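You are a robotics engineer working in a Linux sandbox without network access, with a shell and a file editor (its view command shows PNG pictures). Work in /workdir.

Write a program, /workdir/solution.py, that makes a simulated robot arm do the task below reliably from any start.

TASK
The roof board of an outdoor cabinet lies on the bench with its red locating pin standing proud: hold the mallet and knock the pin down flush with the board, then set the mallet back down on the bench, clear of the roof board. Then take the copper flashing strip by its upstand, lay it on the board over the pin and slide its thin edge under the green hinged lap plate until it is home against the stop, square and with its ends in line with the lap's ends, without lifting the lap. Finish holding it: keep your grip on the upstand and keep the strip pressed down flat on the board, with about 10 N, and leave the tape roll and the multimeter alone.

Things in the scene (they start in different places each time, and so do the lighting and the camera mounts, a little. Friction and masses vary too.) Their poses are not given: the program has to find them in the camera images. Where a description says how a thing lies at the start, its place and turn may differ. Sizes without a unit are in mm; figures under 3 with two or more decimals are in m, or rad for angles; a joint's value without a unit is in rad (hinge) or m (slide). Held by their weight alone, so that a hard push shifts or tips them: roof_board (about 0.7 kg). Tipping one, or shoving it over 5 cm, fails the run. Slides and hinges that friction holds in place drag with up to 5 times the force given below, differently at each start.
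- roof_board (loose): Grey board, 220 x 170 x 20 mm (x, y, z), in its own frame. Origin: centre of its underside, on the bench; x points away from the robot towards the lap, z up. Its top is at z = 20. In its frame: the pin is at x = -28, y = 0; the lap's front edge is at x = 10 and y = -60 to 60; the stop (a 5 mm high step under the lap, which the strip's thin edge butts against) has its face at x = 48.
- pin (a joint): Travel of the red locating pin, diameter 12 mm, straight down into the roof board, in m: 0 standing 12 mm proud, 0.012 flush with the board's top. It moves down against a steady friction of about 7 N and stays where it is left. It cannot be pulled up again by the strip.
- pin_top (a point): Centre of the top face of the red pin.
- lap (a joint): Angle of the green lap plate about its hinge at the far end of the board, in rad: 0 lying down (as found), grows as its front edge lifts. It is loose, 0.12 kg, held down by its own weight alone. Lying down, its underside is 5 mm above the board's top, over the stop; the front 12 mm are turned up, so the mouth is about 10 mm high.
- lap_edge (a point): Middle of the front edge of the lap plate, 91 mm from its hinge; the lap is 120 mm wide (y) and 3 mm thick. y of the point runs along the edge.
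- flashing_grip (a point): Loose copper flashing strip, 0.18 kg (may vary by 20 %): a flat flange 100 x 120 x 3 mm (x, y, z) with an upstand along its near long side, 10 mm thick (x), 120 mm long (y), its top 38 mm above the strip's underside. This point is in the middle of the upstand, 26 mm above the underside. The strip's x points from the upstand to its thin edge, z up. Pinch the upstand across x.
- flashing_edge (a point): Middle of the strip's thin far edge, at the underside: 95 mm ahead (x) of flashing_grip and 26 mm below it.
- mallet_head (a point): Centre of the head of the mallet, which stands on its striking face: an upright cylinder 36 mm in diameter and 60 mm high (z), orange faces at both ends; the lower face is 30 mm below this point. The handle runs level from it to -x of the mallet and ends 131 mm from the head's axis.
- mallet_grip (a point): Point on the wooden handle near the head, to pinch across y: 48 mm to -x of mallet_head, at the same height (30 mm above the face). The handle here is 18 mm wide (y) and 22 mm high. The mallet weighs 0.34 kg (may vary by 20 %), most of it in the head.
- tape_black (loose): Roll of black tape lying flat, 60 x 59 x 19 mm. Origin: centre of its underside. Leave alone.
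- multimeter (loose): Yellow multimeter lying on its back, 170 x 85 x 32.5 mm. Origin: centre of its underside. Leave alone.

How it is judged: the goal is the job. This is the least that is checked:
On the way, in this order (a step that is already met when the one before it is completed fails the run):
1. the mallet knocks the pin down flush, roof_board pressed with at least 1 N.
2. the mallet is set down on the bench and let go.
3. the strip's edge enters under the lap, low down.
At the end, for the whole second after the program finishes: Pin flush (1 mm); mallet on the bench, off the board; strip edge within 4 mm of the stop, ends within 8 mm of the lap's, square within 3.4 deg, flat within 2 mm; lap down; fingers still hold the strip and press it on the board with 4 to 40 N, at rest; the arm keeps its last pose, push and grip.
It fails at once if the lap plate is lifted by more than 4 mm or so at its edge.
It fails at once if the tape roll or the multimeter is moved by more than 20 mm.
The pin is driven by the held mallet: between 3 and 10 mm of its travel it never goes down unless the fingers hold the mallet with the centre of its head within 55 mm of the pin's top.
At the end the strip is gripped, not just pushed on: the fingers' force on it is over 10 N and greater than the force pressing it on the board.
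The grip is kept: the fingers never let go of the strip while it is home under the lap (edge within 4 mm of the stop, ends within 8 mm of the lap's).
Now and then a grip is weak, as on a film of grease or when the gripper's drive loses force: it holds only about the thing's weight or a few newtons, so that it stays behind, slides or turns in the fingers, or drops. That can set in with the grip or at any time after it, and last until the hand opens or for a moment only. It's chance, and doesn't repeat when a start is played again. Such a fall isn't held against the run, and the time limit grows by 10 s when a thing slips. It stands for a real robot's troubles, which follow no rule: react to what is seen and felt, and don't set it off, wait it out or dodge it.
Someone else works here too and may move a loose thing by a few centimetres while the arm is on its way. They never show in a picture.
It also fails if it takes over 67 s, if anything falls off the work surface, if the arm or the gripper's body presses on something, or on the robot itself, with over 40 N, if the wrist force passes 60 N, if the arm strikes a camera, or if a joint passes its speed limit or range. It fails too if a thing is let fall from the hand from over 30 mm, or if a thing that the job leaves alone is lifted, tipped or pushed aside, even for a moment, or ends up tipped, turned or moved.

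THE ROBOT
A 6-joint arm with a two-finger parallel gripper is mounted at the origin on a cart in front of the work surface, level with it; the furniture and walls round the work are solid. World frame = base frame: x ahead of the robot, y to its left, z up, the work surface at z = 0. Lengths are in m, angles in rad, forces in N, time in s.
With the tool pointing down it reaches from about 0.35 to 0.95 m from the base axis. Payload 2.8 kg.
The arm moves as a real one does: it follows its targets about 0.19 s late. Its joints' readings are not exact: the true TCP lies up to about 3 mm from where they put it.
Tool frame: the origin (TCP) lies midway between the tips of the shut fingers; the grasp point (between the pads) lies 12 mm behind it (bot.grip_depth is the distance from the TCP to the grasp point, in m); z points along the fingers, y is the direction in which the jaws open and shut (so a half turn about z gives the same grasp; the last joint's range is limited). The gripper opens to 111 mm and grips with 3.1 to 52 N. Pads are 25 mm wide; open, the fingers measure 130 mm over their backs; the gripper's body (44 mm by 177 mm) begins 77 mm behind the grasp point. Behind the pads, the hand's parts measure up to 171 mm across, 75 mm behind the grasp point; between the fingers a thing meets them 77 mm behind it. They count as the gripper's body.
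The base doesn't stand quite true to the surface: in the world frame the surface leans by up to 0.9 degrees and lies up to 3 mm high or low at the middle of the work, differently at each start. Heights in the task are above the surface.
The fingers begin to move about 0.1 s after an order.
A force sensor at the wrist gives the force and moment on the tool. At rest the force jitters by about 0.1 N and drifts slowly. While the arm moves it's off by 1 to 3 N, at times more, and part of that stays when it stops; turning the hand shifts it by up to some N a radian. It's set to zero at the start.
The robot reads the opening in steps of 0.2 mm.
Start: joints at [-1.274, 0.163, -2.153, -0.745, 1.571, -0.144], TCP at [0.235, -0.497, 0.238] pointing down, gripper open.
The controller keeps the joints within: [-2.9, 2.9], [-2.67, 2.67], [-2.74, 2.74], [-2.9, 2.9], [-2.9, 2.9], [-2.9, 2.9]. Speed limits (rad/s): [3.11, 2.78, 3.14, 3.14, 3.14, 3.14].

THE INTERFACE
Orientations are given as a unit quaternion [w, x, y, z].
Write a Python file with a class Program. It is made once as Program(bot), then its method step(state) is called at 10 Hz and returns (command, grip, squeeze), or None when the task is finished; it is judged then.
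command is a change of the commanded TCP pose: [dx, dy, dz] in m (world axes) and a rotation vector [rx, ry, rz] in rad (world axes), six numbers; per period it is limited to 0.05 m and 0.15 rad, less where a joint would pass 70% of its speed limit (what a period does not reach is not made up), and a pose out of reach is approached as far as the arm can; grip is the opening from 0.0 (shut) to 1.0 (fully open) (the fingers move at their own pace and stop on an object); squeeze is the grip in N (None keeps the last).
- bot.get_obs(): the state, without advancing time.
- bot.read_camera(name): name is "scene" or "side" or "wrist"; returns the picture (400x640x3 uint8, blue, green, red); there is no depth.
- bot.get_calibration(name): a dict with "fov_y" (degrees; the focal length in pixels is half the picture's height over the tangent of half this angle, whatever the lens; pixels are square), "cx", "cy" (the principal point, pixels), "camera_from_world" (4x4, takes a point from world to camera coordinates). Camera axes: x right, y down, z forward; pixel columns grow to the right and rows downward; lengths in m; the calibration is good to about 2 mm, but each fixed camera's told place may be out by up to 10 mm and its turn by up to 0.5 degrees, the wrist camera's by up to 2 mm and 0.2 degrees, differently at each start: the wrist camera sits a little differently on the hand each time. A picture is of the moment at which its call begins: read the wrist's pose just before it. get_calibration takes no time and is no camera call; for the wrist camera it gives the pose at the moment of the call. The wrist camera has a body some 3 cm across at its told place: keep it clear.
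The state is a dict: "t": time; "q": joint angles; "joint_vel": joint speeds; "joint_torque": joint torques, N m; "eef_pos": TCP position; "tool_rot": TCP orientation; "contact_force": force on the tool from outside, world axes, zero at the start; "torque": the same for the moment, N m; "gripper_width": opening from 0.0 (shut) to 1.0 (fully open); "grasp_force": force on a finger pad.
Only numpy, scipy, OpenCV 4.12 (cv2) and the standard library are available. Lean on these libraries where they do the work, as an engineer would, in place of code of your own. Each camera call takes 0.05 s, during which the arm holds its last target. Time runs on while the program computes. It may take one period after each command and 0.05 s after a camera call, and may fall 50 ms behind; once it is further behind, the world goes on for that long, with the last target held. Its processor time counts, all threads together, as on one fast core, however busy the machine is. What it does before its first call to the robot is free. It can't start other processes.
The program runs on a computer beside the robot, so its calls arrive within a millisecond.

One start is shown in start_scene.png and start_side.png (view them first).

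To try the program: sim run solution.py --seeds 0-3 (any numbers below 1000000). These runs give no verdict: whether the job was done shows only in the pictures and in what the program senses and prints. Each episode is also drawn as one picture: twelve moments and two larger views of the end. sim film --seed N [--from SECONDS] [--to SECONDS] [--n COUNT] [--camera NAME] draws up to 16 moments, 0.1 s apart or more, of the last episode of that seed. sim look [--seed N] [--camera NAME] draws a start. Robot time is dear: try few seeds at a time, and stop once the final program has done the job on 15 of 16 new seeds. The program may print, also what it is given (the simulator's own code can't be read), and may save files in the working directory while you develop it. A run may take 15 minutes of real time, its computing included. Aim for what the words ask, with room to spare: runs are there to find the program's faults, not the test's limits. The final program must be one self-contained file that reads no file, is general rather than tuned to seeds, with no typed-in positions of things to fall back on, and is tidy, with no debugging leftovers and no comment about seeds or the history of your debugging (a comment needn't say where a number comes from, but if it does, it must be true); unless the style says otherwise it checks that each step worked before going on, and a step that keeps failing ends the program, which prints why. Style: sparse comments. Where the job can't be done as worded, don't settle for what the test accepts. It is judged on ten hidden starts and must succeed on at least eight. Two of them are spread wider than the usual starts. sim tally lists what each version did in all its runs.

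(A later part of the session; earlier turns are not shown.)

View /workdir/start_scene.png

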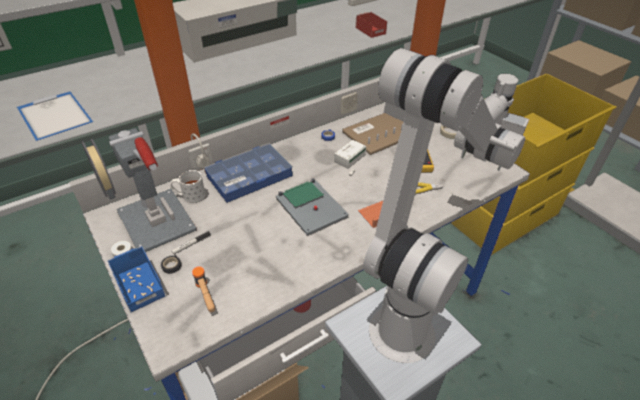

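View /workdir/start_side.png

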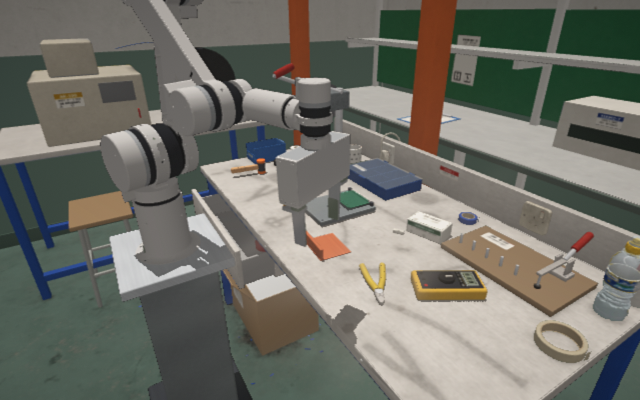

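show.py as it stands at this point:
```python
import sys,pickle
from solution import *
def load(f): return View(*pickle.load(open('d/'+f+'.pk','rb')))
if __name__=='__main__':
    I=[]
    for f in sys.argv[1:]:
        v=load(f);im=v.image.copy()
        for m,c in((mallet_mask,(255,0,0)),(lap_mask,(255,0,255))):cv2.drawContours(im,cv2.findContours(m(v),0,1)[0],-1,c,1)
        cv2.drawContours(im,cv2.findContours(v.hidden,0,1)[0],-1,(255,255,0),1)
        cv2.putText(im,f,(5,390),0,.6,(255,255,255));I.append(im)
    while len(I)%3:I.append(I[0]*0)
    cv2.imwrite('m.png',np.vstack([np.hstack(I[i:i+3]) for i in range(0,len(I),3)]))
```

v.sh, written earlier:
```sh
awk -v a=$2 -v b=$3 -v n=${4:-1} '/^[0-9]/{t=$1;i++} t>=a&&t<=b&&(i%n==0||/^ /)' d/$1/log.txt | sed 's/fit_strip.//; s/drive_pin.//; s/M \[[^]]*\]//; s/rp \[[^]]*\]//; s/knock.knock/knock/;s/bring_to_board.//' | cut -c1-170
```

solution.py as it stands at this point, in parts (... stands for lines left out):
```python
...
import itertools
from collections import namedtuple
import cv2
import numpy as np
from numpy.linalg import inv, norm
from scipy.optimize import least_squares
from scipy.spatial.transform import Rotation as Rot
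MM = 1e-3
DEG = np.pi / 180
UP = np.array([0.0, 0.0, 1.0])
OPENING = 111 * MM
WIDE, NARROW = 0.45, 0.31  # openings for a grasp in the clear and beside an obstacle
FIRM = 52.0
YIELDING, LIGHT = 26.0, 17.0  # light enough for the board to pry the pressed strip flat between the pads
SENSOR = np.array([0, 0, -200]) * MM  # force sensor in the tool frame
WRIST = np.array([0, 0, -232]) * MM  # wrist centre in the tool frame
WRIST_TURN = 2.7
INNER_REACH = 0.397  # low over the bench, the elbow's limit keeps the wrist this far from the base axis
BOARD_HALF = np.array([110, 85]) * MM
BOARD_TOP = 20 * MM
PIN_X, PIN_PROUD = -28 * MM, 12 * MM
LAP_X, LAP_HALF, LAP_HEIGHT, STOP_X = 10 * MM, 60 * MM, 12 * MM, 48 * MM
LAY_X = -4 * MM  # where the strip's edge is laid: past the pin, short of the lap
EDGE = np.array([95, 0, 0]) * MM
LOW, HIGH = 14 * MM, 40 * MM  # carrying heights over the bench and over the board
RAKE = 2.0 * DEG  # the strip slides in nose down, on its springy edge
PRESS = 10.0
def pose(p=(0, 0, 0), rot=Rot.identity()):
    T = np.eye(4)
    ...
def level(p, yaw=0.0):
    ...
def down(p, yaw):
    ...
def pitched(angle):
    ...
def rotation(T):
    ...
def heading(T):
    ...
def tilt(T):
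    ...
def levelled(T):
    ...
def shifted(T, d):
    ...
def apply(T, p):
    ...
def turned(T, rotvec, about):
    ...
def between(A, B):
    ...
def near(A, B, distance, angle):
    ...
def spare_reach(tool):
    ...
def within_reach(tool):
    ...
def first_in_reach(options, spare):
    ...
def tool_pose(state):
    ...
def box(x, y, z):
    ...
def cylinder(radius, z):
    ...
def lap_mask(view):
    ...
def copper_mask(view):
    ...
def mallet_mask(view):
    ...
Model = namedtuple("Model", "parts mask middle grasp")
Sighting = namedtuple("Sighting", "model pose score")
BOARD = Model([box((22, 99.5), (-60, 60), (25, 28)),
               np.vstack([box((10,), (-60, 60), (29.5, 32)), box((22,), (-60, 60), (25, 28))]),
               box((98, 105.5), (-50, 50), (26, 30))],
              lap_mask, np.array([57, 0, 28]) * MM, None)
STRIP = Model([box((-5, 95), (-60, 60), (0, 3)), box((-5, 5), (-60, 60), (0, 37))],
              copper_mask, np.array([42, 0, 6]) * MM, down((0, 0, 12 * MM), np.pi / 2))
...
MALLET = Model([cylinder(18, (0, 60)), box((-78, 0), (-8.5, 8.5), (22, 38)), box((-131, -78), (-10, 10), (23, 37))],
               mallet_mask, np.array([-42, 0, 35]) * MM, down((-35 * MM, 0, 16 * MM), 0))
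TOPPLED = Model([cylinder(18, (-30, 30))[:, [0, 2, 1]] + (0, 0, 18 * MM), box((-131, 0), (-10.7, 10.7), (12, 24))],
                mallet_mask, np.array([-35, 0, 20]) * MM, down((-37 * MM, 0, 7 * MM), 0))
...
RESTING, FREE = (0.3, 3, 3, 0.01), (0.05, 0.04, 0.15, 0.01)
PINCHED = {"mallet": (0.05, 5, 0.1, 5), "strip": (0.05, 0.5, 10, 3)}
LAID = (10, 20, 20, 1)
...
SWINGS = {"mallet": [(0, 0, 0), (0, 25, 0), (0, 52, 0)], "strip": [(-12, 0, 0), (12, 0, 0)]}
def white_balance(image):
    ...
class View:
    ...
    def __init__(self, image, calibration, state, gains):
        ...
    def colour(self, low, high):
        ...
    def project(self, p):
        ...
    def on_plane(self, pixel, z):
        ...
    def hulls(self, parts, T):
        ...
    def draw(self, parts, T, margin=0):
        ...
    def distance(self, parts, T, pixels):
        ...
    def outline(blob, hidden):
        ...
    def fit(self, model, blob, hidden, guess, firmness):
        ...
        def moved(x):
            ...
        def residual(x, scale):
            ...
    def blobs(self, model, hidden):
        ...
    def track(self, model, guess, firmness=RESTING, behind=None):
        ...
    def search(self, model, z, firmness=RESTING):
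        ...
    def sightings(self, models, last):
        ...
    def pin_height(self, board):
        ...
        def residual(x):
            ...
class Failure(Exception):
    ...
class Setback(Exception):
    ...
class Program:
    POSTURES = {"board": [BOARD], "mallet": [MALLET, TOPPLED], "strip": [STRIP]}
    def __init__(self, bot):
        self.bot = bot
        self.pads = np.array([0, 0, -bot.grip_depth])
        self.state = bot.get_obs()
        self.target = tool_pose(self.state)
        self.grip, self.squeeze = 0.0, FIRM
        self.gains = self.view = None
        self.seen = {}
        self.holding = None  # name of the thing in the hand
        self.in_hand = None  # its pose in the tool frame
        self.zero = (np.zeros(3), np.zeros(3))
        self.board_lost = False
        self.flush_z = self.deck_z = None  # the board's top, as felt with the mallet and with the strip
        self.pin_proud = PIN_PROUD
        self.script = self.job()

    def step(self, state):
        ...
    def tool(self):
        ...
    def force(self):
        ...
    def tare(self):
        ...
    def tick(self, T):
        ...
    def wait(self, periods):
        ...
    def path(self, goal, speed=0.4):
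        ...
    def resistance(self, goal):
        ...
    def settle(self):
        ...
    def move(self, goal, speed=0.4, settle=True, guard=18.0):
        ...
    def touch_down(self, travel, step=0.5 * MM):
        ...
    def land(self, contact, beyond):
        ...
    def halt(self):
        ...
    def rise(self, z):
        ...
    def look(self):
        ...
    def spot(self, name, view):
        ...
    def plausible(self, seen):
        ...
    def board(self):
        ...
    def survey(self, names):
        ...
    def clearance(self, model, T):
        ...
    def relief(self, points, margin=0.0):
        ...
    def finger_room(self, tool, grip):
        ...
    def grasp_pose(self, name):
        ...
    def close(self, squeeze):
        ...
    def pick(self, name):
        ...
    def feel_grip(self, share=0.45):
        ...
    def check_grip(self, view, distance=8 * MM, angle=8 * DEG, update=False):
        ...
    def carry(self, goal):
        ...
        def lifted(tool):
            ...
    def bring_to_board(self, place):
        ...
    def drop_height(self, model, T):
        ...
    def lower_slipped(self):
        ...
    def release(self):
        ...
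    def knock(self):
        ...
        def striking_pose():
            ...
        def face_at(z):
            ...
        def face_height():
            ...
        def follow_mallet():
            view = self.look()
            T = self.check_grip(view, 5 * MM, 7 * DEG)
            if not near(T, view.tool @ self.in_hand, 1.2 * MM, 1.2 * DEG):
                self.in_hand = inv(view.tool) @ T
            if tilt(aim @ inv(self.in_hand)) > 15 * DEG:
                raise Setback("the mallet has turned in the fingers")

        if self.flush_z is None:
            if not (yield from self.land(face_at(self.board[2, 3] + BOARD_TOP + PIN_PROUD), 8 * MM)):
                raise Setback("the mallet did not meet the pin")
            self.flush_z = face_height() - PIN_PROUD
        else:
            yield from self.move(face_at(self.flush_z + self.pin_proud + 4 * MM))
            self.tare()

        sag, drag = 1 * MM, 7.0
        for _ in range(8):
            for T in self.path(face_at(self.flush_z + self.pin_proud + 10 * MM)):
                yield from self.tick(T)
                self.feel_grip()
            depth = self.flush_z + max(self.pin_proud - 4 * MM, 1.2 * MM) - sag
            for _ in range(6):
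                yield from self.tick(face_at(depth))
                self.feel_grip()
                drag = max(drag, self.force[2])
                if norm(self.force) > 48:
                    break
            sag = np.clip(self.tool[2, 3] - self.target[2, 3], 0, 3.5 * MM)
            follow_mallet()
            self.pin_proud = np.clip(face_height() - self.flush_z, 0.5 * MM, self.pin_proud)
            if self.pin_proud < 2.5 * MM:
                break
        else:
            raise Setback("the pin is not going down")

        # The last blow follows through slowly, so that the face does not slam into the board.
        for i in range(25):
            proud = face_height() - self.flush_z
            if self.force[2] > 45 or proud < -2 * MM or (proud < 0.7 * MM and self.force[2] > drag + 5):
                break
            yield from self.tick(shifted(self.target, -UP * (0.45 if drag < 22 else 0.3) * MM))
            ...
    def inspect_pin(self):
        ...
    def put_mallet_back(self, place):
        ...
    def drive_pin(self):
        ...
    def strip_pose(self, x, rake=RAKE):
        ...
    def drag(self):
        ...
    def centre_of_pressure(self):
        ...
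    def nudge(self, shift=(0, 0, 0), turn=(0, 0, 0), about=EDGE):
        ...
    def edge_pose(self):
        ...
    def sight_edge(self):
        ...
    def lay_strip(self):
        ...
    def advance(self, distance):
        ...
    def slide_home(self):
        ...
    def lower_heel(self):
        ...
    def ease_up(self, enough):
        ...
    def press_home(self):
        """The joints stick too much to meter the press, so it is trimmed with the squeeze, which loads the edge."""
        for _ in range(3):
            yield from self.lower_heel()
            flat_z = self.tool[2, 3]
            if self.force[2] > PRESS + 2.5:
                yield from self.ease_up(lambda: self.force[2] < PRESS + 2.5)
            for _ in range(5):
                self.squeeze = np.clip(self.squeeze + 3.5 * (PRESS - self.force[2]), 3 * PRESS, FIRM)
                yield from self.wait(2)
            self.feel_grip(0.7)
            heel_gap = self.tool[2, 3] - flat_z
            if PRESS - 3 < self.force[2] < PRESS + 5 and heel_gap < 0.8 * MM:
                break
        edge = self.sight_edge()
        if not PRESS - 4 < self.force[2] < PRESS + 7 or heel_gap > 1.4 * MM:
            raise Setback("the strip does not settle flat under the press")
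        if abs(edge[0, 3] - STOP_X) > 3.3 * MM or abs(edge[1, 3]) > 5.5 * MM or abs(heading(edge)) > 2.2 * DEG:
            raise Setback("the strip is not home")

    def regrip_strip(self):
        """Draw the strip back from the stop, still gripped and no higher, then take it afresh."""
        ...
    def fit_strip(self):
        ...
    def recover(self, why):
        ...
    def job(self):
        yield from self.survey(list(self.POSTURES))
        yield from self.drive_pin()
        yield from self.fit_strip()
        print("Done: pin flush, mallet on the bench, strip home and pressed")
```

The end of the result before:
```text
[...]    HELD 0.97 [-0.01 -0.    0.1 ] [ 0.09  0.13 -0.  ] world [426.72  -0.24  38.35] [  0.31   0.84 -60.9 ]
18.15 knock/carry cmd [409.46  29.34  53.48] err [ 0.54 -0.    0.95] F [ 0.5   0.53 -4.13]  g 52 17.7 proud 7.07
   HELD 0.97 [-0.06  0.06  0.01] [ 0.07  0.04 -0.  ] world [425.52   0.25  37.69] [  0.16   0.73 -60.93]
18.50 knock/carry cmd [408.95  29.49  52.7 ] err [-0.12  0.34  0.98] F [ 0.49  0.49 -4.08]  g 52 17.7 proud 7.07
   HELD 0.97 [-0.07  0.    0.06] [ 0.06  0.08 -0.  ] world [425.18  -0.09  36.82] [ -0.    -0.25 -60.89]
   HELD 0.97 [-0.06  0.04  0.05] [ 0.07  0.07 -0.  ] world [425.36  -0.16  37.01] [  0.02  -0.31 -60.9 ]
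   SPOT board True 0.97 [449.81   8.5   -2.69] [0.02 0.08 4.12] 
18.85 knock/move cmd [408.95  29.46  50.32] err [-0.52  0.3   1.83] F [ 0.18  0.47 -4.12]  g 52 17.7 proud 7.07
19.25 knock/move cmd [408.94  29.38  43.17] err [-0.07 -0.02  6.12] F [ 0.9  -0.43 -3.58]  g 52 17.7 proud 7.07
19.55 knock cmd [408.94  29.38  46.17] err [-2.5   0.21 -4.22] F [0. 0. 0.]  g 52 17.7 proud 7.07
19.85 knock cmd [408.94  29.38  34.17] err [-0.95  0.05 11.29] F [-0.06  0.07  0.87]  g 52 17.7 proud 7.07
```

```bash
cd /workdir; cat > e1.py <<'E'
exec(open('ed.py').read())
rep('''            raise Setback("the strip is not home")
''','''            raise Setback("the strip is not home")
        print(f"Done: strip {(STOP_X - edge[0, 3]) / MM:.1f} mm from the stop, {edge[1, 3] / MM:.1f} mm off line, "
              f"{heading(edge) / DEG:.1f} deg off square, pressed with {self.force[2]:.1f} N")
''')
rep('''        print("Done: pin flush, mallet on the bench, strip home and pressed")
''','')
rep('''        self.flush_z = self.deck_z''','''        self.flush_z = self.deck_z''')
rep("        sag, drag = 1 * MM, 7.0","        sag, friction = 1 * MM, 7.0")
rep("drag = max(drag, self.force[2])","friction = max(friction, self.force[2])")
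rep("self.force[2] > drag + 5","self.force[2] > friction + 5")
rep("0.45 if drag < 22","0.45 if friction < 22")
open('solution.py','w').write(s)
E
python3 e1.py; python3 -m pyflakes solution.py; awk 'length>120' solution.py; grep -n "#" solution.py; sim run solution.py --seeds 300-305
```

```text
16:WIDE, NARROW = 0.45, 0.31  # openings for a grasp in the clear and beside an obstacle
18:YIELDING, LIGHT = 26.0, 17.0  # light enough for the board to pry the pressed strip flat between the pads
19:SENSOR = np.array([0, 0, -200]) * MM  # force sensor in the tool frame
20:WRIST = np.array([0, 0, -232]) * MM  # wrist centre in the tool frame
22:INNER_REACH = 0.397  # low over the bench, the elbow's limit keeps the wrist this far from the base axis
28:LAY_X = -4 * MM  # where the strip's edge is laid: past the pin, short of the lap
30:LOW, HIGH = 14 * MM, 40 * MM  # carrying heights over the bench and over the board
31:RAKE = 2.0 * DEG  # the strip slides in nose down, on its springy edge
138:# Convex parts and outline middle in the thing's frame (origin on its underside), and the TCP in a grasp.
148:# The handle is pinched close to the head: on a longer lever a stiff pin turns it in the pads.
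154:# How firmly a fit is held to its guess: pixels per mm of height and per 10 mrad of roll, pitch and yaw.
158:# How a thing is likely to turn in a weak grip, in degrees.
306:            return 0.0  # right down, it is hidden by the dark ring round it
334:        self.holding = None  # name of the thing in the hand
335:        self.in_hand = None  # its pose in the tool frame
338:        self.flush_z = self.deck_z = None  # the board's top, as felt with the mallet and with the strip
350:    # Motion and force
389:        # What the controller cut from a command is never made up.
431:    # Seeing
492:    # Holding
496:        if model is not STRIP:  # the pads undo a roll of the handle
550:        squared = np.cross(across, (0, np.sign(across[1]), 0))  # the pads square the thing up
634:            # Hinged loosely in the pads, it is rocked back about the corner that it stands on.
647:    # The pin
651:        spot = np.array([-8, 0, 0] if model is MALLET else [0, 20, 0]) * MM  # the part of the head that strikes
703:        # The last blow follows through slowly, so that the face does not slam into the board.
757:    # The flashing
809:        # Roll until the edge bears along its length and not on one corner.
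825:        overshoot = np.clip(-0.8 * edge[1, 3], -2.5 * MM, 2.5 * MM)  # against the joints' stiction
855:        slack = 0.8 * MM  # flattening pushes the edge on, so the hand gives way a little
seed 300: ran (39.35 s)
  peaks (forces smoothed over 0.04 s; joint_speed as a share of its limit): {'wrist_N': 18.85, 'joint_speed': 0.6}; upsets: ['mallet was moved 15 mm at 3.8 s']
  printed:
    Done: strip 0.5 mm from the stop, -0.6 mm off line, -0.0 deg off square, pressed with 11.7 N
seed 301: ran (39.7 s, 1.25 s of it while the program computed)
  peaks (forces smoothed over 0.04 s; joint_speed as a share of its limit): {'wrist_N': 46.6, 'joint_speed': 0.51}; upsets: ['mallet was moved 23 mm at 3.6 s']
  printed:
    Done: strip 1.6 mm from the stop, 0.2 mm off line, 0.1 deg off square, pressed with 8.9 N
seed 302: ran (38.28 s, 0.18 s of it while the program computed)
  peaks (forces smoothed over 0.04 s; joint_speed as a share of its limit): {'wrist_N': 16.61, 'joint_speed': 0.36}; upsets: ['mallet was moved 35 mm at 3.7 s']
  printed:
    Done: strip 1.5 mm from the stop, -0.4 mm off line, -0.3 deg off square, pressed with 10.1 N
seed 303: ran (39.1 s)
  peaks (forces smoothed over 0.04 s; joint_speed as a share of its limit): {'wrist_N': 17.81, 'joint_speed': 0.58}
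  printed:
    Done: strip -0.0 mm from the stop, -0.1 mm off line, 0.0 deg off square, pressed with 13.1 N
seed 304: ran (52.13 s, 0.07 s of it while the program computed)
  peaks (forces smoothed over 0.04 s; joint_speed as a share of its limit): {'wrist_N': 24.42, 'joint_speed': 0.38}
  printed:
    7.4 s: the grip on the mallet gave way
    13.4 s: the mallet slipped in the fingers
    Done: strip 0.3 mm from the stop, 1.0 mm off line, -0.1 deg off square, pressed with 8.7 N
seed 305: ran (44.34 s, 0.29 s of it while the program computed)
  peaks (forces smoothed over 0.04 s; joint_speed as a share of its limit): {'wrist_N': 24.46, 'joint_speed': 0.63}; upsets: ['mallet was moved 32 mm at 5.0 s']
  printed:
    9.3 s: the grip on the mallet gave way
    Done: strip 2.4 mm from the stop, 0.2 mm off line, -0.1 deg off square, pressed with 11.6 N
seed 300 drawn, picture: /workdir/pics/film_58_300.png
seed 301 drawn, picture: /workdir/pics/film_58_301.png
seed 302 drawn, picture: /workdir/pics/film_58_302.png
seed 303 drawn, picture: /workdir/pics/film_58_303.png
seed 304 drawn, picture: /workdir/pics/film_58_304.png
seed 305 drawn, picture: /workdir/pics/film_58_305.png
6 run
```

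View /workdir/pics/film_58_301.png

```bash
cd /workdir; cat solution.py dev.py > run.py; sim run run.py --seeds 301 | tee o.txt; t=$(grep -o 'd/r[0-9]*' o.txt | head -1); grep SPOT $t/log.txt; python3 - $t <<'E'
import sys,re
for l in open(sys.argv[1]+'/log.txt'):
    m=re.search(r'F \[([^]]*)\]',l)
    if m and sum(float(x)**2 for x in m.group(1).split())>20**2: print(l[:190].rstrip())
E
```

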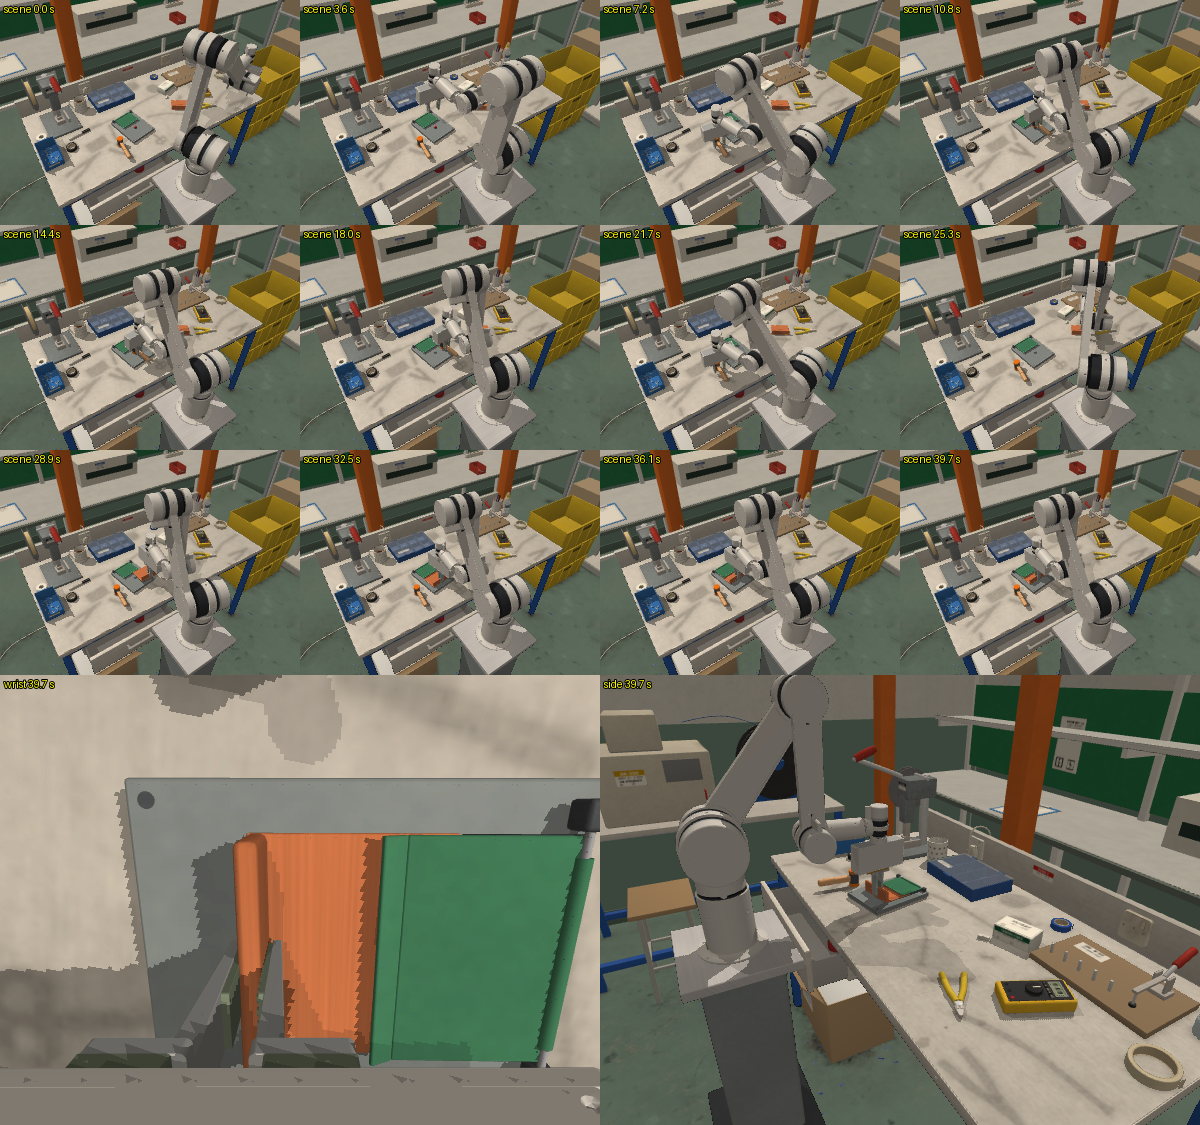

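```text
seed 301: ran (72.73 s, 1.98 s of it while the program computed)
  peaks (forces smoothed over 0.04 s; joint_speed as a share of its limit): {'wrist_N': 25.61, 'joint_speed': 0.51}; upsets: ['mallet was moved 23 mm at 3.6 s']
  printed:
    d/r6050
    8.5 s: the mallet slipped in the fingers
    13.3 s: the mallet slipped in the fingers
    knocked t 23.9 flush-vision 3.7 force 17.8 proud -1.69
    pin seen 0.07 at 25.5
    48.5 s: the fingers slid down the upstand
    61.5 s: the fingers slid down the upstand
    Done: strip 1.6 mm from the stop, 0.6 mm off line, 0.2 deg off square, pressed with 9.8 N
    end t 70.2
    edge [46.33  0.65 17.36] [-0.41  1.87  0.21] F [-1.17  0.2   9.84] -> [-1.32  0.38  9.96] cop [ 50.21 -13.55] grasp 35
seed 301 drawn, picture: /workdir/pics/film_59_301.png
1 run
   SPOT board True 0.93 [514.03  55.19  -7.03] [-0.01  0.05  9.5 ] 
   SPOT mallet True 0.82 [431.76 187.49  -3.55] [ 0.01  0.01 -6.2 ] 
   SPOT strip True 0.95 [ 485.02 -307.93   -5.  ] [ -0.02   0.06 -34.33] 
   SPOT mallet True 0.86 [450.46 199.06  -0.73] [ 0.    0.18 -5.99] 
   SPOT mallet True 0.9 [450.45 199.37  -1.18] [-0.05  0.22 -5.76] 
   SPOT mallet True 0.73 [450.83 199.27   6.85] [ 2.97  3.15 -6.11] 
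   SPOT mallet True 0.89 [450.72 196.68  -1.61] [-0.06  0.21 -6.23] 
   SPOT mallet True 0.72 [451.14 196.49   7.32] [ 2.85  2.84 -6.51] 
   SPOT mallet True 0.87 [451.43 194.41  -1.09] [-0.07  0.22 -6.52] 
   SPOT mallet True 0.71 [451.64 194.44   6.31] [ 2.75  2.88 -6.78] 
   SPOT board True 0.98 [512.73  55.74  -4.4 ] [0.   0.05 9.38] 
   SPOT mallet True 0.76 [448.69 194.09   4.93] [ 2.23  2.81 -6.27] 
   SPOT strip True 0.97 [ 485.29 -306.32   -5.6 ] [ -0.16   0.19 -34.59] 
   SPOT strip True 0.97 [ 485.57 -306.3    -6.16] [ -0.09   0.01 -34.37] 
   SPOT board True 0.94 [515.04  55.58  -4.45] [-0.04  0.54  9.62] 
24.07 drive_pin/inspect_pin/inspect_pin/carry cmd [459.31  48.4   49.57] err [-3.79 -0.11 -9.  ] F [-5.3   0.48 26.18] M [0.23 0.55 0.05] g 52 17.7
40.18 fit_strip/slide_home/advance/nudge cmd [429.17  40.32  25.75] err [-3.54 -3.17  0.65] F [-4.42 -0.14 23.31] M [0.03 0.61 0.01] g 26 9.9 cop [18.06 -1.66] rp [-0.26  2.  ] [-0.42  1.47]
40.28 fit_strip/slide_home/advance/nudge cmd [431.64  40.7   25.95] err [-3.34 -3.    0.43] F [-4.8  -1.06 26.59] M [-0.17  0.64 -0.  ] g 26 9.9 cop [17.81 -2.27] rp [-0.26  2.  ] [-0.44  1.
40.38 fit_strip/slide_home/advance/nudge cmd [434.15  40.82  26.15] err [-3.57 -2.36  0.2 ] F [-3.96 -1.02 22.9 ] M [-0.18  0.51 -0.05] g 26 9.9 cop [17.92 -2.63] rp [-0.26  2.  ] [-0.44  1.
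```

```bash
cd /workdir; python3 show.py $(ls d/r6050/*.pk | sed 's/^d.//;s/.pk//' | head -6); sh v.sh r6050 6.5 9 2 | cut -c1-140;  sh v.sh r6050 12 13.5 2 | cut -c1-140; sh v.sh r6050 36.5 62 3 | cut -c1-160
```

View /workdir/m.png

```text
6.62 pick/move cmd [415.63 202.91  14.82] err [-1.46 -1.09 12.15] F [ 0.2   0.92 -1.27]  g 0 50.0
6.83 pick/move cmd [415.63 202.91  14.82] err [-1.75 -1.19 -0.  ] F [ 0.4  -0.45 -0.48]  g 0 50.0
   SPOT mallet True 0.73 [450.83 199.27   6.85] [ 2.97  3.15 -6.11] 
7.03 pick/move cmd [415.69 202.58  16.82] err [ 0.53 -0.17 -0.31] F [ 0.14  0.19 -0.32]  g 0 50.0
7.50 pick/move cmd [415.87 201.58  22.82] err [-0.15  1.28 -7.13] F [ 0.24  0.08 -0.3 ]  g 0 50.0
7.70 pick/move cmd [415.87 201.58  22.82] err [ 1.26  1.7  -2.28] F [-0.22 -0.69  0.26]  g 0 50.0
7.90 pick/close cmd [415.87 201.58  22.82] err [2.43 2.05 1.87] F [ 0.34 -0.05 -0.12]  g 0 50.0
8.10 pick/close cmd [415.87 201.58  22.82] err [0.22 1.35 0.87] F [-0.25  0.37 -0.03]  g 0 42.4
8.30 pick/close cmd [415.87 201.58  22.82] err [0.18 0.23 0.64] F [ 0.41 -0.15  0.24]  g 12 18.3
   LOST 0.81 [ 0.18 -0.86 -2.06] [ 2.27 -0.63 -0.17]
8.50 recover/halt cmd [416.01 201.6   23.13] err [0.14 0.02 0.31] F [-0.48  0.83  0.79]  g 52 17.7
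8.75 recover/halt cmd [416.01 201.6   23.13] err [ 0.2  -0.1   0.32] F [-0.28  1.13  1.03]  g 52 17.7
8.95 recover/halt cmd [416.01 201.6   23.13] err [-0.07 -0.28  0.28] F [1.83 1.38 2.85]  g 52 17.7
12.19 pick/move cmd [416.14 199.45  21.06] err [ 0.78  1.09 -5.9 ] F [-0.18 -0.06  3.34]  g 0 50.0
12.39 pick/move cmd [416.21 199.09  23.29] err [ 1.33  0.87 -6.79] F [-0.11 -0.18  2.96]  g 0 50.0
12.59 pick/move cmd [416.21 199.09  23.29] err [4.46 0.96 0.98] F [0.21 0.12 4.75]  g 0 50.0
12.79 pick/close cmd [416.21 199.09  23.29] err [2.73 0.43 0.92] F [ 0.08 -0.19  3.4 ]  g 0 50.0
12.99 pick/close cmd [416.21 199.09  23.29] err [1.58 0.13 0.4 ] F [-0.11  0.    3.54]  g 0 30.5
13.19 pick/close cmd [416.21 199.09  23.29] err [1.4  0.09 0.35] F [-0.37  0.05  3.85]  g 52 17.7
   LOST 0.84 [-0.1  -0.66 -4.05] [ 1.9  -0.55 -0.3 ]
13.44 recover/halt cmd [416.91 199.13  23.47] err [0.67 0.02 0.15] F [-0.24  0.23  4.07]  g 52 17.7
36.63 lay_strip/carry cmd [ 450.33 -134.31   47.96] err [ 12.22 -75.68 -28.27] F [0.17 0.64 2.17]  g 52 9.7
   HELD 0.97 [-0.03  0.02  0.02] [0.01 0.   0.01] world [ 451.05 -154.56   21.12] [ -0.57   1.56 -15.72]
36.98 lay_strip/carry cmd [430.76 -38.76  48.66] err [ 13.99 -75.24  -1.72] F [-0.37 -0.02  1.99]  g 52 9.7
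   HELD 0.98 [-0.02 -0.02  0.1 ] [0.04 0.   0.03] world [432.96 -58.46  37.44] [-0.48  1.56 -3.37]
37.33 lay_strip/carry cmd [417.78  24.59  49.01] err [  6.27 -47.72  -1.75] F [-0.36  0.58  0.45]  g 52 9.7
   HELD 0.97 [-0.02  0.01  0.09] [0.06 0.   0.02] world [416.27  14.16  37.21] [-0.3   2.12  5.99]
37.68 lay_strip/carry cmd [415.1   37.68  49.07] err [-2.46 -7.63 -1.21] F [0.96 1.43 0.17]  g 52 9.7
   HELD 0.97 [-0.01 -0.01  0.05] [0.01 0.   0.02] world [411.59  39.02  38.11] [-0.37  2.08  9.25]
   HELD 0.97 [ 0.   -0.02  0.02] [-0.01  0.    0.01] world [411.53  39.4   38.11] [-0.38  2.08  9.28]
   SPOT board True 0.94 [515.04  55.58  -4.45] [-0.04  0.54  9.62] 
38.08 lay_strip/land/move cmd [416.88  37.27  35.89] err [-5.1   0.6  12.65] F [-0.1  -0.39 -0.07]  g 26 9.9 cop [ 4.1  42.03]  [-0.41  2.  ]
38.38 lay_strip/land/move cmd [417.47  37.13  31.49] err [-7.49  1.04  3.22] F [-1.06 -0.73  0.61]  g 26 9.9 cop [95.   59.84]  [-0.31  2.35]
38.68 lay_strip/land/touch_down cmd [411.84  38.22  28.55] err [ 0.46 -0.03  1.1 ] F [ 0.17  0.24 -1.27]  g 26 9.9 cop [ -5.   -33.13]  [-0.27  2.28]
38.98 lay_strip/land/touch_down cmd [411.84  38.22  27.05] err [ 2.61 -0.24  3.63] F [ 0.13 -0.16 -1.02]  g 26 9.9 cop [-5.   11.68]  [-0.37  1.9 ]
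   HELD 0.97 [0.04 0.09 0.97] [-0.  0.  0.] world [414.45  39.96  19.33] [-0.36  1.94  9.54]
39.28 lay_strip cmd [411.84  38.22  26.05] err [ 2.52 -0.21  2.45] F [-0.76  0.83  4.64]  g 26 9.9 cop [ 61.96 -36.04]  [-0.36  1.94]
   EDGE [-6.45  1.16 19.05] [-0.36  1.9   0.02] 0.98
39.68 slide_home/advance/nudge cmd [417.11  36.64  25.55] err [-2.61  1.34  2.17] F [-1.47 -0.04  6.98]  g 26 9.9 cop [66.95 -4.98]  [-0.36  1.88]
39.98 slide_home/advance/nudge cmd [424.38  38.62  25.55] err [-3.23 -1.11  2.3 ] F [-0.13  0.2   0.49]  g 26 9.9 cop [ -5.   -17.88]  [-0.45  1.37]
40.28 slide_home/advance/nudge cmd [431.64  40.7   25.95] err [-3.34 -3.    0.43] F [-4.8  -1.06 26.59]  g 26 9.9 cop [17.81 -2.27]  [-0.44  1.42]
40.58 slide_home/advance/nudge cmd [439.14  41.32  26.55] err [-4.14 -1.72 -0.27] F [-3.32 -0.   17.11]  g 26 9.9 cop [24.2  -5.82]  [-0.42  1.55]
40.88 slide_home/advance/nudge cmd [446.5   42.8   27.15] err [-4.68 -2.32 -0.95] F [-2.92  0.07 11.06]  g 26 9.9 cop [ 49.13 -12.26]  [-0.39  1.69]
41.18 slide_home/advance/nudge cmd [453.94  43.78  27.15] err [-5.16 -1.78 -0.92] F [-1.7   0.76  5.18]  g 26 9.9 cop [ 84.56 -49.57]  [-0.33  1.76]
   EDGE [29.92 -0.41 17.85] [-0.33  1.78 -0.1 ] 0.76
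41.53 slide_home/advance/nudge cmd [457.84  44.14  27.16] err [-2.32 -1.   -0.82] F [-0.66  0.    3.22]  g 26 9.9 cop [ 95.   -32.13]  [-0.32  1.85]
41.83 slide_home/advance/nudge cmd [461.73  44.56  27.16] err [-2.18 -0.65  0.41] F [ 0.16 -0.23 -1.83]  g 26 9.9 cop [-5.    0.98]  [-0.32  1.83]
42.13 slide_home/advance/nudge cmd [464.62  45.12  27.16] err [-0.72 -0.62  0.93] F [ 0.18  0.17 -1.41]  g 26 9.9 cop [ -5.  -21.7]  [-0.3   1.74]
42.43 slide_home/advance/nudge cmd [465.66  45.27  27.16] err [ 0.9  -0.27  1.04] F [ 0.2   0.3  -1.52]  g 26 9.9 cop [ -5.  -40.7]  [-0.32  1.73]
42.73 slide_home/advance/nudge cmd [466.69  45.49  27.16] err [ 0.99 -0.34  1.04] F [ 0.3   0.19 -1.18]  g 26 9.9 cop [ -5.   -21.72]  [-0.31  1.73]
43.03 slide_home/nudge cmd [466.93  45.3   27.16] err [1.57 0.08 0.91] F [-1.37 -0.22 -1.37]  g 26 9.9 cop [ -5.   -15.87]  [-0.31  1.77]
43.33 press_home/lower_heel/nudge cmd [466.93  45.3   27.04] err [1.73 0.11 0.97] F [-1.15  0.05 -1.15]  g 17 9.9 cop [ -5.   -23.54]  [-0.31  1.79]
43.63 press_home/lower_heel/nudge cmd [466.93  45.3   26.68] err [1.74 0.11 1.31] F [-1.34  0.   -1.78]  g 17 9.9 cop [ -5.   -25.91]  [-0.3   1.79]
43.93 press_home/lower_heel/nudge cmd [466.93  45.3   26.32] err [1.71 0.14 1.65] F [-1.23 -0.27 -1.81]  g 17 9.9 cop [-5.   -0.91]  [-0.31  1.79]
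44.23 press_home/lower_heel/nudge cmd [466.93  45.3   25.96] err [2.02 0.08 2.29] F [-2.37  0.08 -1.63]  g 17 9.9 cop [ -5.   -48.82]  [-0.32  1.72]
44.53 press_home/lower_heel/nudge cmd [466.93  45.3   25.6 ] err [2.34 0.1  2.1 ] F [-1.28  0.65 -0.73]  g 17 9.9 cop [ -5. -60.]  [-0.34  1.64]
44.83 press_home/lower_heel/nudge cmd [466.63  45.25  25.24] err [2.57 0.14 1.65] F [-4.28  0.51  2.13]  g 17 9.9 cop [ 52.7  -44.72]  [-0.32  1.68]
45.13 press_home/lower_heel/nudge cmd [466.19  45.17  24.88] err [3.08 0.2  1.7 ] F [-5.31  0.57  2.12]  g 17 9.9 cop [ 92.04 -60.  ]  [-0.34  1.65]
45.43 press_home/lower_heel/nudge cmd [466.14  45.16  24.52] err [3.31 0.18 1.89] F [-5.07  0.23  2.56]  g 17 9.9 cop [ 50.4  -52.56]  [-0.35  1.6 ]
45.73 press_home/lower_heel/nudge cmd [466.14  45.16  24.16] err [3.33 0.2  1.95] F [-5.22 -0.58  3.31]  g 17 9.9 cop [ 50.39 -24.34]  [-0.35  1.59]
46.03 press_home/lower_heel/nudge cmd [466.14  45.16  23.8 ] err [3.29 0.19 1.98] F [-4.86 -0.47  2.88]  g 17 9.9 cop [ 77.52 -30.98]  [-0.35  1.58]
46.33 press_home/lower_heel/nudge cmd [466.14  45.16  23.44] err [3.31 0.19 2.  ] F [-2.68 -0.31  3.13]  g 17 9.9 cop [ 47.05 -13.87]  [-0.36  1.57]
46.63 press_home/lower_heel/nudge cmd [466.14  45.16  23.08] err [3.23 0.23 1.94] F [-0.12 -0.04  2.77]  g 17 9.9 cop [58.41 -4.69]  [-0.35  1.58]
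46.93 press_home/lower_heel/nudge cmd [466.14  45.16  22.72] err [3.11 0.21 1.88] F [0.88 0.28 3.2 ]  g 17 9.9 cop [ 49.65 -18.63]  [-0.34  1.6 ]
47.23 press_home/lower_heel/nudge cmd [466.14  45.16  22.36] err [2.93 0.26 1.74] F [1.18 0.59 2.91]  g 17 9.9 cop [ 37.38 -38.76]  [-0.33  1.63]
47.53 press_home/lower_heel/nudge cmd [466.14  45.16  22.  ] err [2.4  0.19 1.56] F [ 1.75 -0.06  3.18]  g 17 9.9 cop [-0.65 11.31]  [-0.35  1.69]
47.83 press_home/lower_heel/nudge cmd [466.14  45.16  21.64] err [1.86 0.18 1.4 ] F [1.17 0.55 2.95]  g 17 9.9 cop [ 41.69 -35.56]  [-0.35  1.74]
48.13 press_home/lower_heel/nudge cmd [466.14  45.16  21.28] err [ 1.71 -0.25  1.28] F [0.53 1.12 3.45]  g 17 9.9 cop [ 34.72 -25.61]  [-0.34  1.77]
48.43 press_home/lower_heel/nudge cmd [466.14  45.16  20.92] err [ 1.72 -0.44  1.32] F [0.74 0.47 3.05]  g 17 9.9 cop [ 32.28 -25.87]  [-0.34  1.76]
48.73 regrip_strip/move cmd [458.1   43.48  21.54] err [9.76 1.25 0.53] F [1.64 0.84 2.25]  g 17 9.9 cop [ -5.   -36.39]  [-0.35  1.72]
49.03 regrip_strip/move cmd [446.49  41.06  22.43] err [12.23  2.05  0.27] F [1.01 0.19 0.93]  g 17 9.9 cop [19.66 -1.9 ]  [-0.34  1.72]
49.33 regrip_strip/move cmd [445.47  40.84  22.51] err [3.25 0.12 0.8 ] F [0.92 0.31 0.61]  g 17 9.9 cop [  2.57 -13.58]  [-0.38  1.76]
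49.63 regrip_strip cmd [445.47  40.84  22.51] err [ 1.98 -0.17  0.99] F [ 0.91  0.82 -0.04]  g 17 9.9 cop [ -5. -60.]  [-0.41  1.74]
49.93 regrip_strip/move cmd [447.3   40.62  25.3 ] err [ 0.    0.   -1.84] F [0.49 0.29 0.47]  g 0 27.6 cop [ -5.   -30.85]  [-0.41  1.76]
50.23 regrip_strip/move cmd [447.3   40.62  27.14] err [ 0.15 -0.03 -2.94] F [0.42 0.34 0.05]  g 0 27.9 cop [ -5.   -39.49]  [-0.43  1.7 ]
50.53 regrip_strip/close cmd [447.3   40.62  27.14] err [ 0.32 -0.01  0.15] F [0.38 0.45 0.4 ]  g 0 27.9 cop [ -5.   -39.52]  [-0.44  1.67]
50.83 regrip_strip/ease_up/nudge cmd [447.3   40.62  27.39] err [ 0.17 -0.02 -0.07] F [-0.14  0.45  1.96]  g 26 9.9 cop [ 53.66 -42.09]  [-0.43  1.71]
51.13 regrip_strip/ease_up/nudge cmd [447.3   40.62  28.14] err [ 0.07 -0.   -0.59] F [0.9  0.71 1.24]  g 26 9.9 cop [ 20.55 -60.  ]  [-0.42  1.74]
51.43 regrip_strip/ease_up/nudge cmd [447.3   40.62  28.89] err [ 0.06  0.   -0.73] F [ 0.11  0.39 -0.93]  g 26 9.9 cop [ -5.   -49.26]  [-0.42  1.77]
   EDGE [24.9  -1.7  18.91] [-0.42  1.73 -0.15] 0.76
51.78 slide_home/advance/nudge cmd [451.9   43.71  28.81] err [-4.34 -3.1  -0.02] F [ 0.36  0.33 -0.83]  g 26 9.9 cop [ -5.   -39.75]  [-0.43  1.73]
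52.08 slide_home/advance/nudge cmd [459.14  45.84  28.81] err [-8.38 -4.76 -0.29] F [0.19 0.33 0.11]  g 26 9.9 cop [ -4.82 -60.  ]  [-0.33  2.13]
   EDGE [31.57 -0.69 18.2 ] [-0.34  2.1  -0.19] 0.8
52.43 slide_home/advance/nudge cmd [463.42  44.05  28.81] err [-4.39  0.92 -0.24] F [-0.17  0.58 -0.81]  g 26 9.9 cop [ -5. -60.]  [-0.41  2.06]
52.73 slide_home/advance/nudge cmd [467.11  45.59  28.81] err [-3.53 -0.9  -0.01] F [ 0.59  0.07 -1.23]  g 26 9.9 cop [-5.   -4.82]  [-0.42  2.  ]
53.03 slide_home/advance/nudge cmd [468.12  45.88  28.81] err [-1.03 -0.67  0.11] F [-0.14  0.23 -1.47]  g 26 9.9 cop [ -5.   -34.86]  [-0.43  1.98]
53.33 slide_home/advance/nudge cmd [469.23  45.64  28.81] err [-0.91  0.28  0.11] F [-0.03  0.06 -1.07]  g 26 9.9 cop [ -5.   -12.54]  [-0.43  1.98]
53.63 slide_home/advance/nudge cmd [470.22  46.07  28.81] err [-0.82 -0.27  0.09] F [-0.15  0.33 -1.34]  g 26 9.9 cop [ -5.   -38.64]  [-0.43  1.98]
53.93 press_home/lower_heel cmd [468.98  45.79  28.81] err [ 0.59  0.02 -0.14] F [-1.78  0.13 -1.21]  g 17 9.9 cop [ -5.   -27.79]  [-0.42  2.04]
54.23 press_home/lower_heel/nudge cmd [468.98  45.79  28.45] err [0.63 0.03 0.25] F [-1.9   0.1  -1.49]  g 17 9.9 cop [ -5.   -17.34]  [-0.42  2.03]
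54.53 press_home/lower_heel/nudge cmd [468.83  45.76  28.09] err [1.01 0.04 0.82] F [-3.11 -0.48 -1.88]  g 17 9.9 cop [-5.    4.08]  [-0.43  1.98]
54.83 press_home/lower_heel/nudge cmd [468.68  45.74  27.43] err [ 2.18 -0.02  2.41] F [-3.39 -0.62 -2.  ]  g 17 9.9 cop [-5.    5.24]  [-0.5   1.73]
55.13 press_home/lower_heel/nudge cmd [468.68  45.74  26.87] err [1.43 0.04 2.04] F [ 0.43  0.33 -1.14]  g 17 9.9 cop [ -5.   -41.67]  [-0.48  1.76]
55.43 press_home/lower_heel/nudge cmd [468.68  45.74  26.51] err [0.87 0.08 1.02] F [0.61 0.39 2.34]  g 17 9.9 cop [ 89.08 -34.99]  [-0.46  1.85]
55.73 press_home/lower_heel/nudge cmd [468.68  45.74  26.15] err [0.57 0.1  0.78] F [ 1.38 -0.05  3.15]  g 17 10.2 cop [59.85 -2.37]  [-0.45  1.9 ]
56.03 press_home/lower_heel cmd [468.68  45.74  26.65] err [0.69 0.1  0.22] F [-1.41 -0.4   8.24]  g 17 10.2 cop [39.57  0.08]  [-0.46  1.87]
56.33 press_home cmd [468.68  45.74  26.65] err [0.66 0.1  0.16] F [ 0.38 -0.32  5.05]  g 45 9.9 cop [78.2  -1.51]  [-0.45  1.88]
56.63 press_home cmd [468.68  45.74  26.65] err [0.67 0.11 0.19] F [-0.34 -0.08  5.5 ]  g 52 9.7 cop [ 92.95 -11.02]  [-0.45  1.88]
56.93 press_home cmd [468.68  45.74  26.65] err [0.64 0.1  0.15] F [-0.28 -0.33  5.51]  g 52 9.7 cop [92.36 -3.6 ]  [-0.45  1.88]
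57.23 press_home/lower_heel cmd [468.68  45.74  26.65] err [0.65 0.11 0.18] F [-0.08 -0.03  5.62]  g 52 9.7 cop [ 78.56 -14.77]  [-0.45  1.88]
57.53 press_home/lower_heel/nudge cmd [468.68  45.74  26.41] err [-0.14  0.18  0.12] F [0.89 0.1  3.12]  g 17 10.2 cop [62.12 -7.07]  [-0.43  1.96]
57.83 press_home/lower_heel/nudge cmd [468.68  45.74  26.05] err [-0.11  0.16  0.5 ] F [0.73 0.29 3.14]  g 17 10.2 cop [ 68.66 -23.  ]  [-0.43  1.96]
58.13 press_home/lower_heel/nudge cmd [468.68  45.74  25.69] err [-0.14  0.2   0.86] F [0.69 0.43 3.09]  g 17 10.2 cop [ 64.55 -33.93]  [-0.43  1.96]
58.43 press_home/lower_heel/nudge cmd [468.68  45.74  25.33] err [-0.34  0.33  0.83] F [ 1.23 -0.22  3.26]  g 17 10.2 cop [44.9  13.36]  [-0.39  2.  ]
58.73 press_home/lower_heel/nudge cmd [468.68  45.74  24.97] err [-1.22  0.38 -0.33] F [1.   0.69 3.07]  g 17 10.2 cop [ 55.17 -38.7 ]  [-0.34  2.18]
59.03 press_home/lower_heel/nudge cmd [468.68  45.74  24.61] err [-1.41  0.39 -0.43] F [-0.18  0.5   2.09]  g 17 10.2 cop [ 60.45 -53.05]  [-0.34  2.21]
59.33 press_home/lower_heel/nudge cmd [468.68  45.74  24.25] err [-1.02  0.36 -0.07] F [-0.01  0.61  2.09]  g 17 10.2 cop [ 42.5  -50.43]  [-0.36  2.1 ]
59.63 press_home/lower_heel/nudge cmd [468.68  45.74  23.89] err [-0.7   0.34  0.19] F [-0.51  0.66  2.25]  g 17 10.2 cop [ 85.85 -60.  ]  [-0.38  2.05]
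59.93 press_home/lower_heel/nudge cmd [468.68  45.74  23.53] err [0.14 0.27 0.49] F [-0.1   0.72  1.73]  g 17 10.2 cop [ 75.23 -60.  ]  [-0.4   1.96]
60.23 press_home/lower_heel/nudge cmd [468.68  45.74  23.17] err [0.15 0.28 0.54] F [0.32 0.46 3.02]  g 17 10.2 cop [ 51.46 -32.49]  [-0.4   1.95]
60.53 press_home/lower_heel/nudge cmd [468.68  45.74  22.81] err [0.02 0.28 0.44] F [1.14 0.34 2.95]  g 17 10.2 cop [ 45.35 -14.36]  [-0.39  1.97]
60.83 press_home/lower_heel/nudge cmd [468.68  45.74  22.45] err [0.29 0.27 0.4 ] F [-0.17  0.17  1.89]  g 17 10.2 cop [64.16 -9.34]  [-0.4   1.97]
61.13 press_home/lower_heel/nudge cmd [468.68  45.74  22.09] err [0.4  0.27 0.56] F [-0.33  0.34  3.11]  g 17 10.2 cop [ 65.41 -35.11]  [-0.4   1.93]
61.43 press_home/lower_heel/nudge cmd [468.68  45.74  21.73] err [0.35 0.27 0.56] F [1.24 0.22 3.08]  g 17 10.2 cop [34.51 -5.33]  [-0.4   1.94]
61.73 regrip_strip/move cmd [461.74  44.57  21.89] err [7.32 1.45 0.14] F [-0.57  0.42  1.85]  g 17 10.2 cop [ 95. -51.]  [-0.41  1.91]
```

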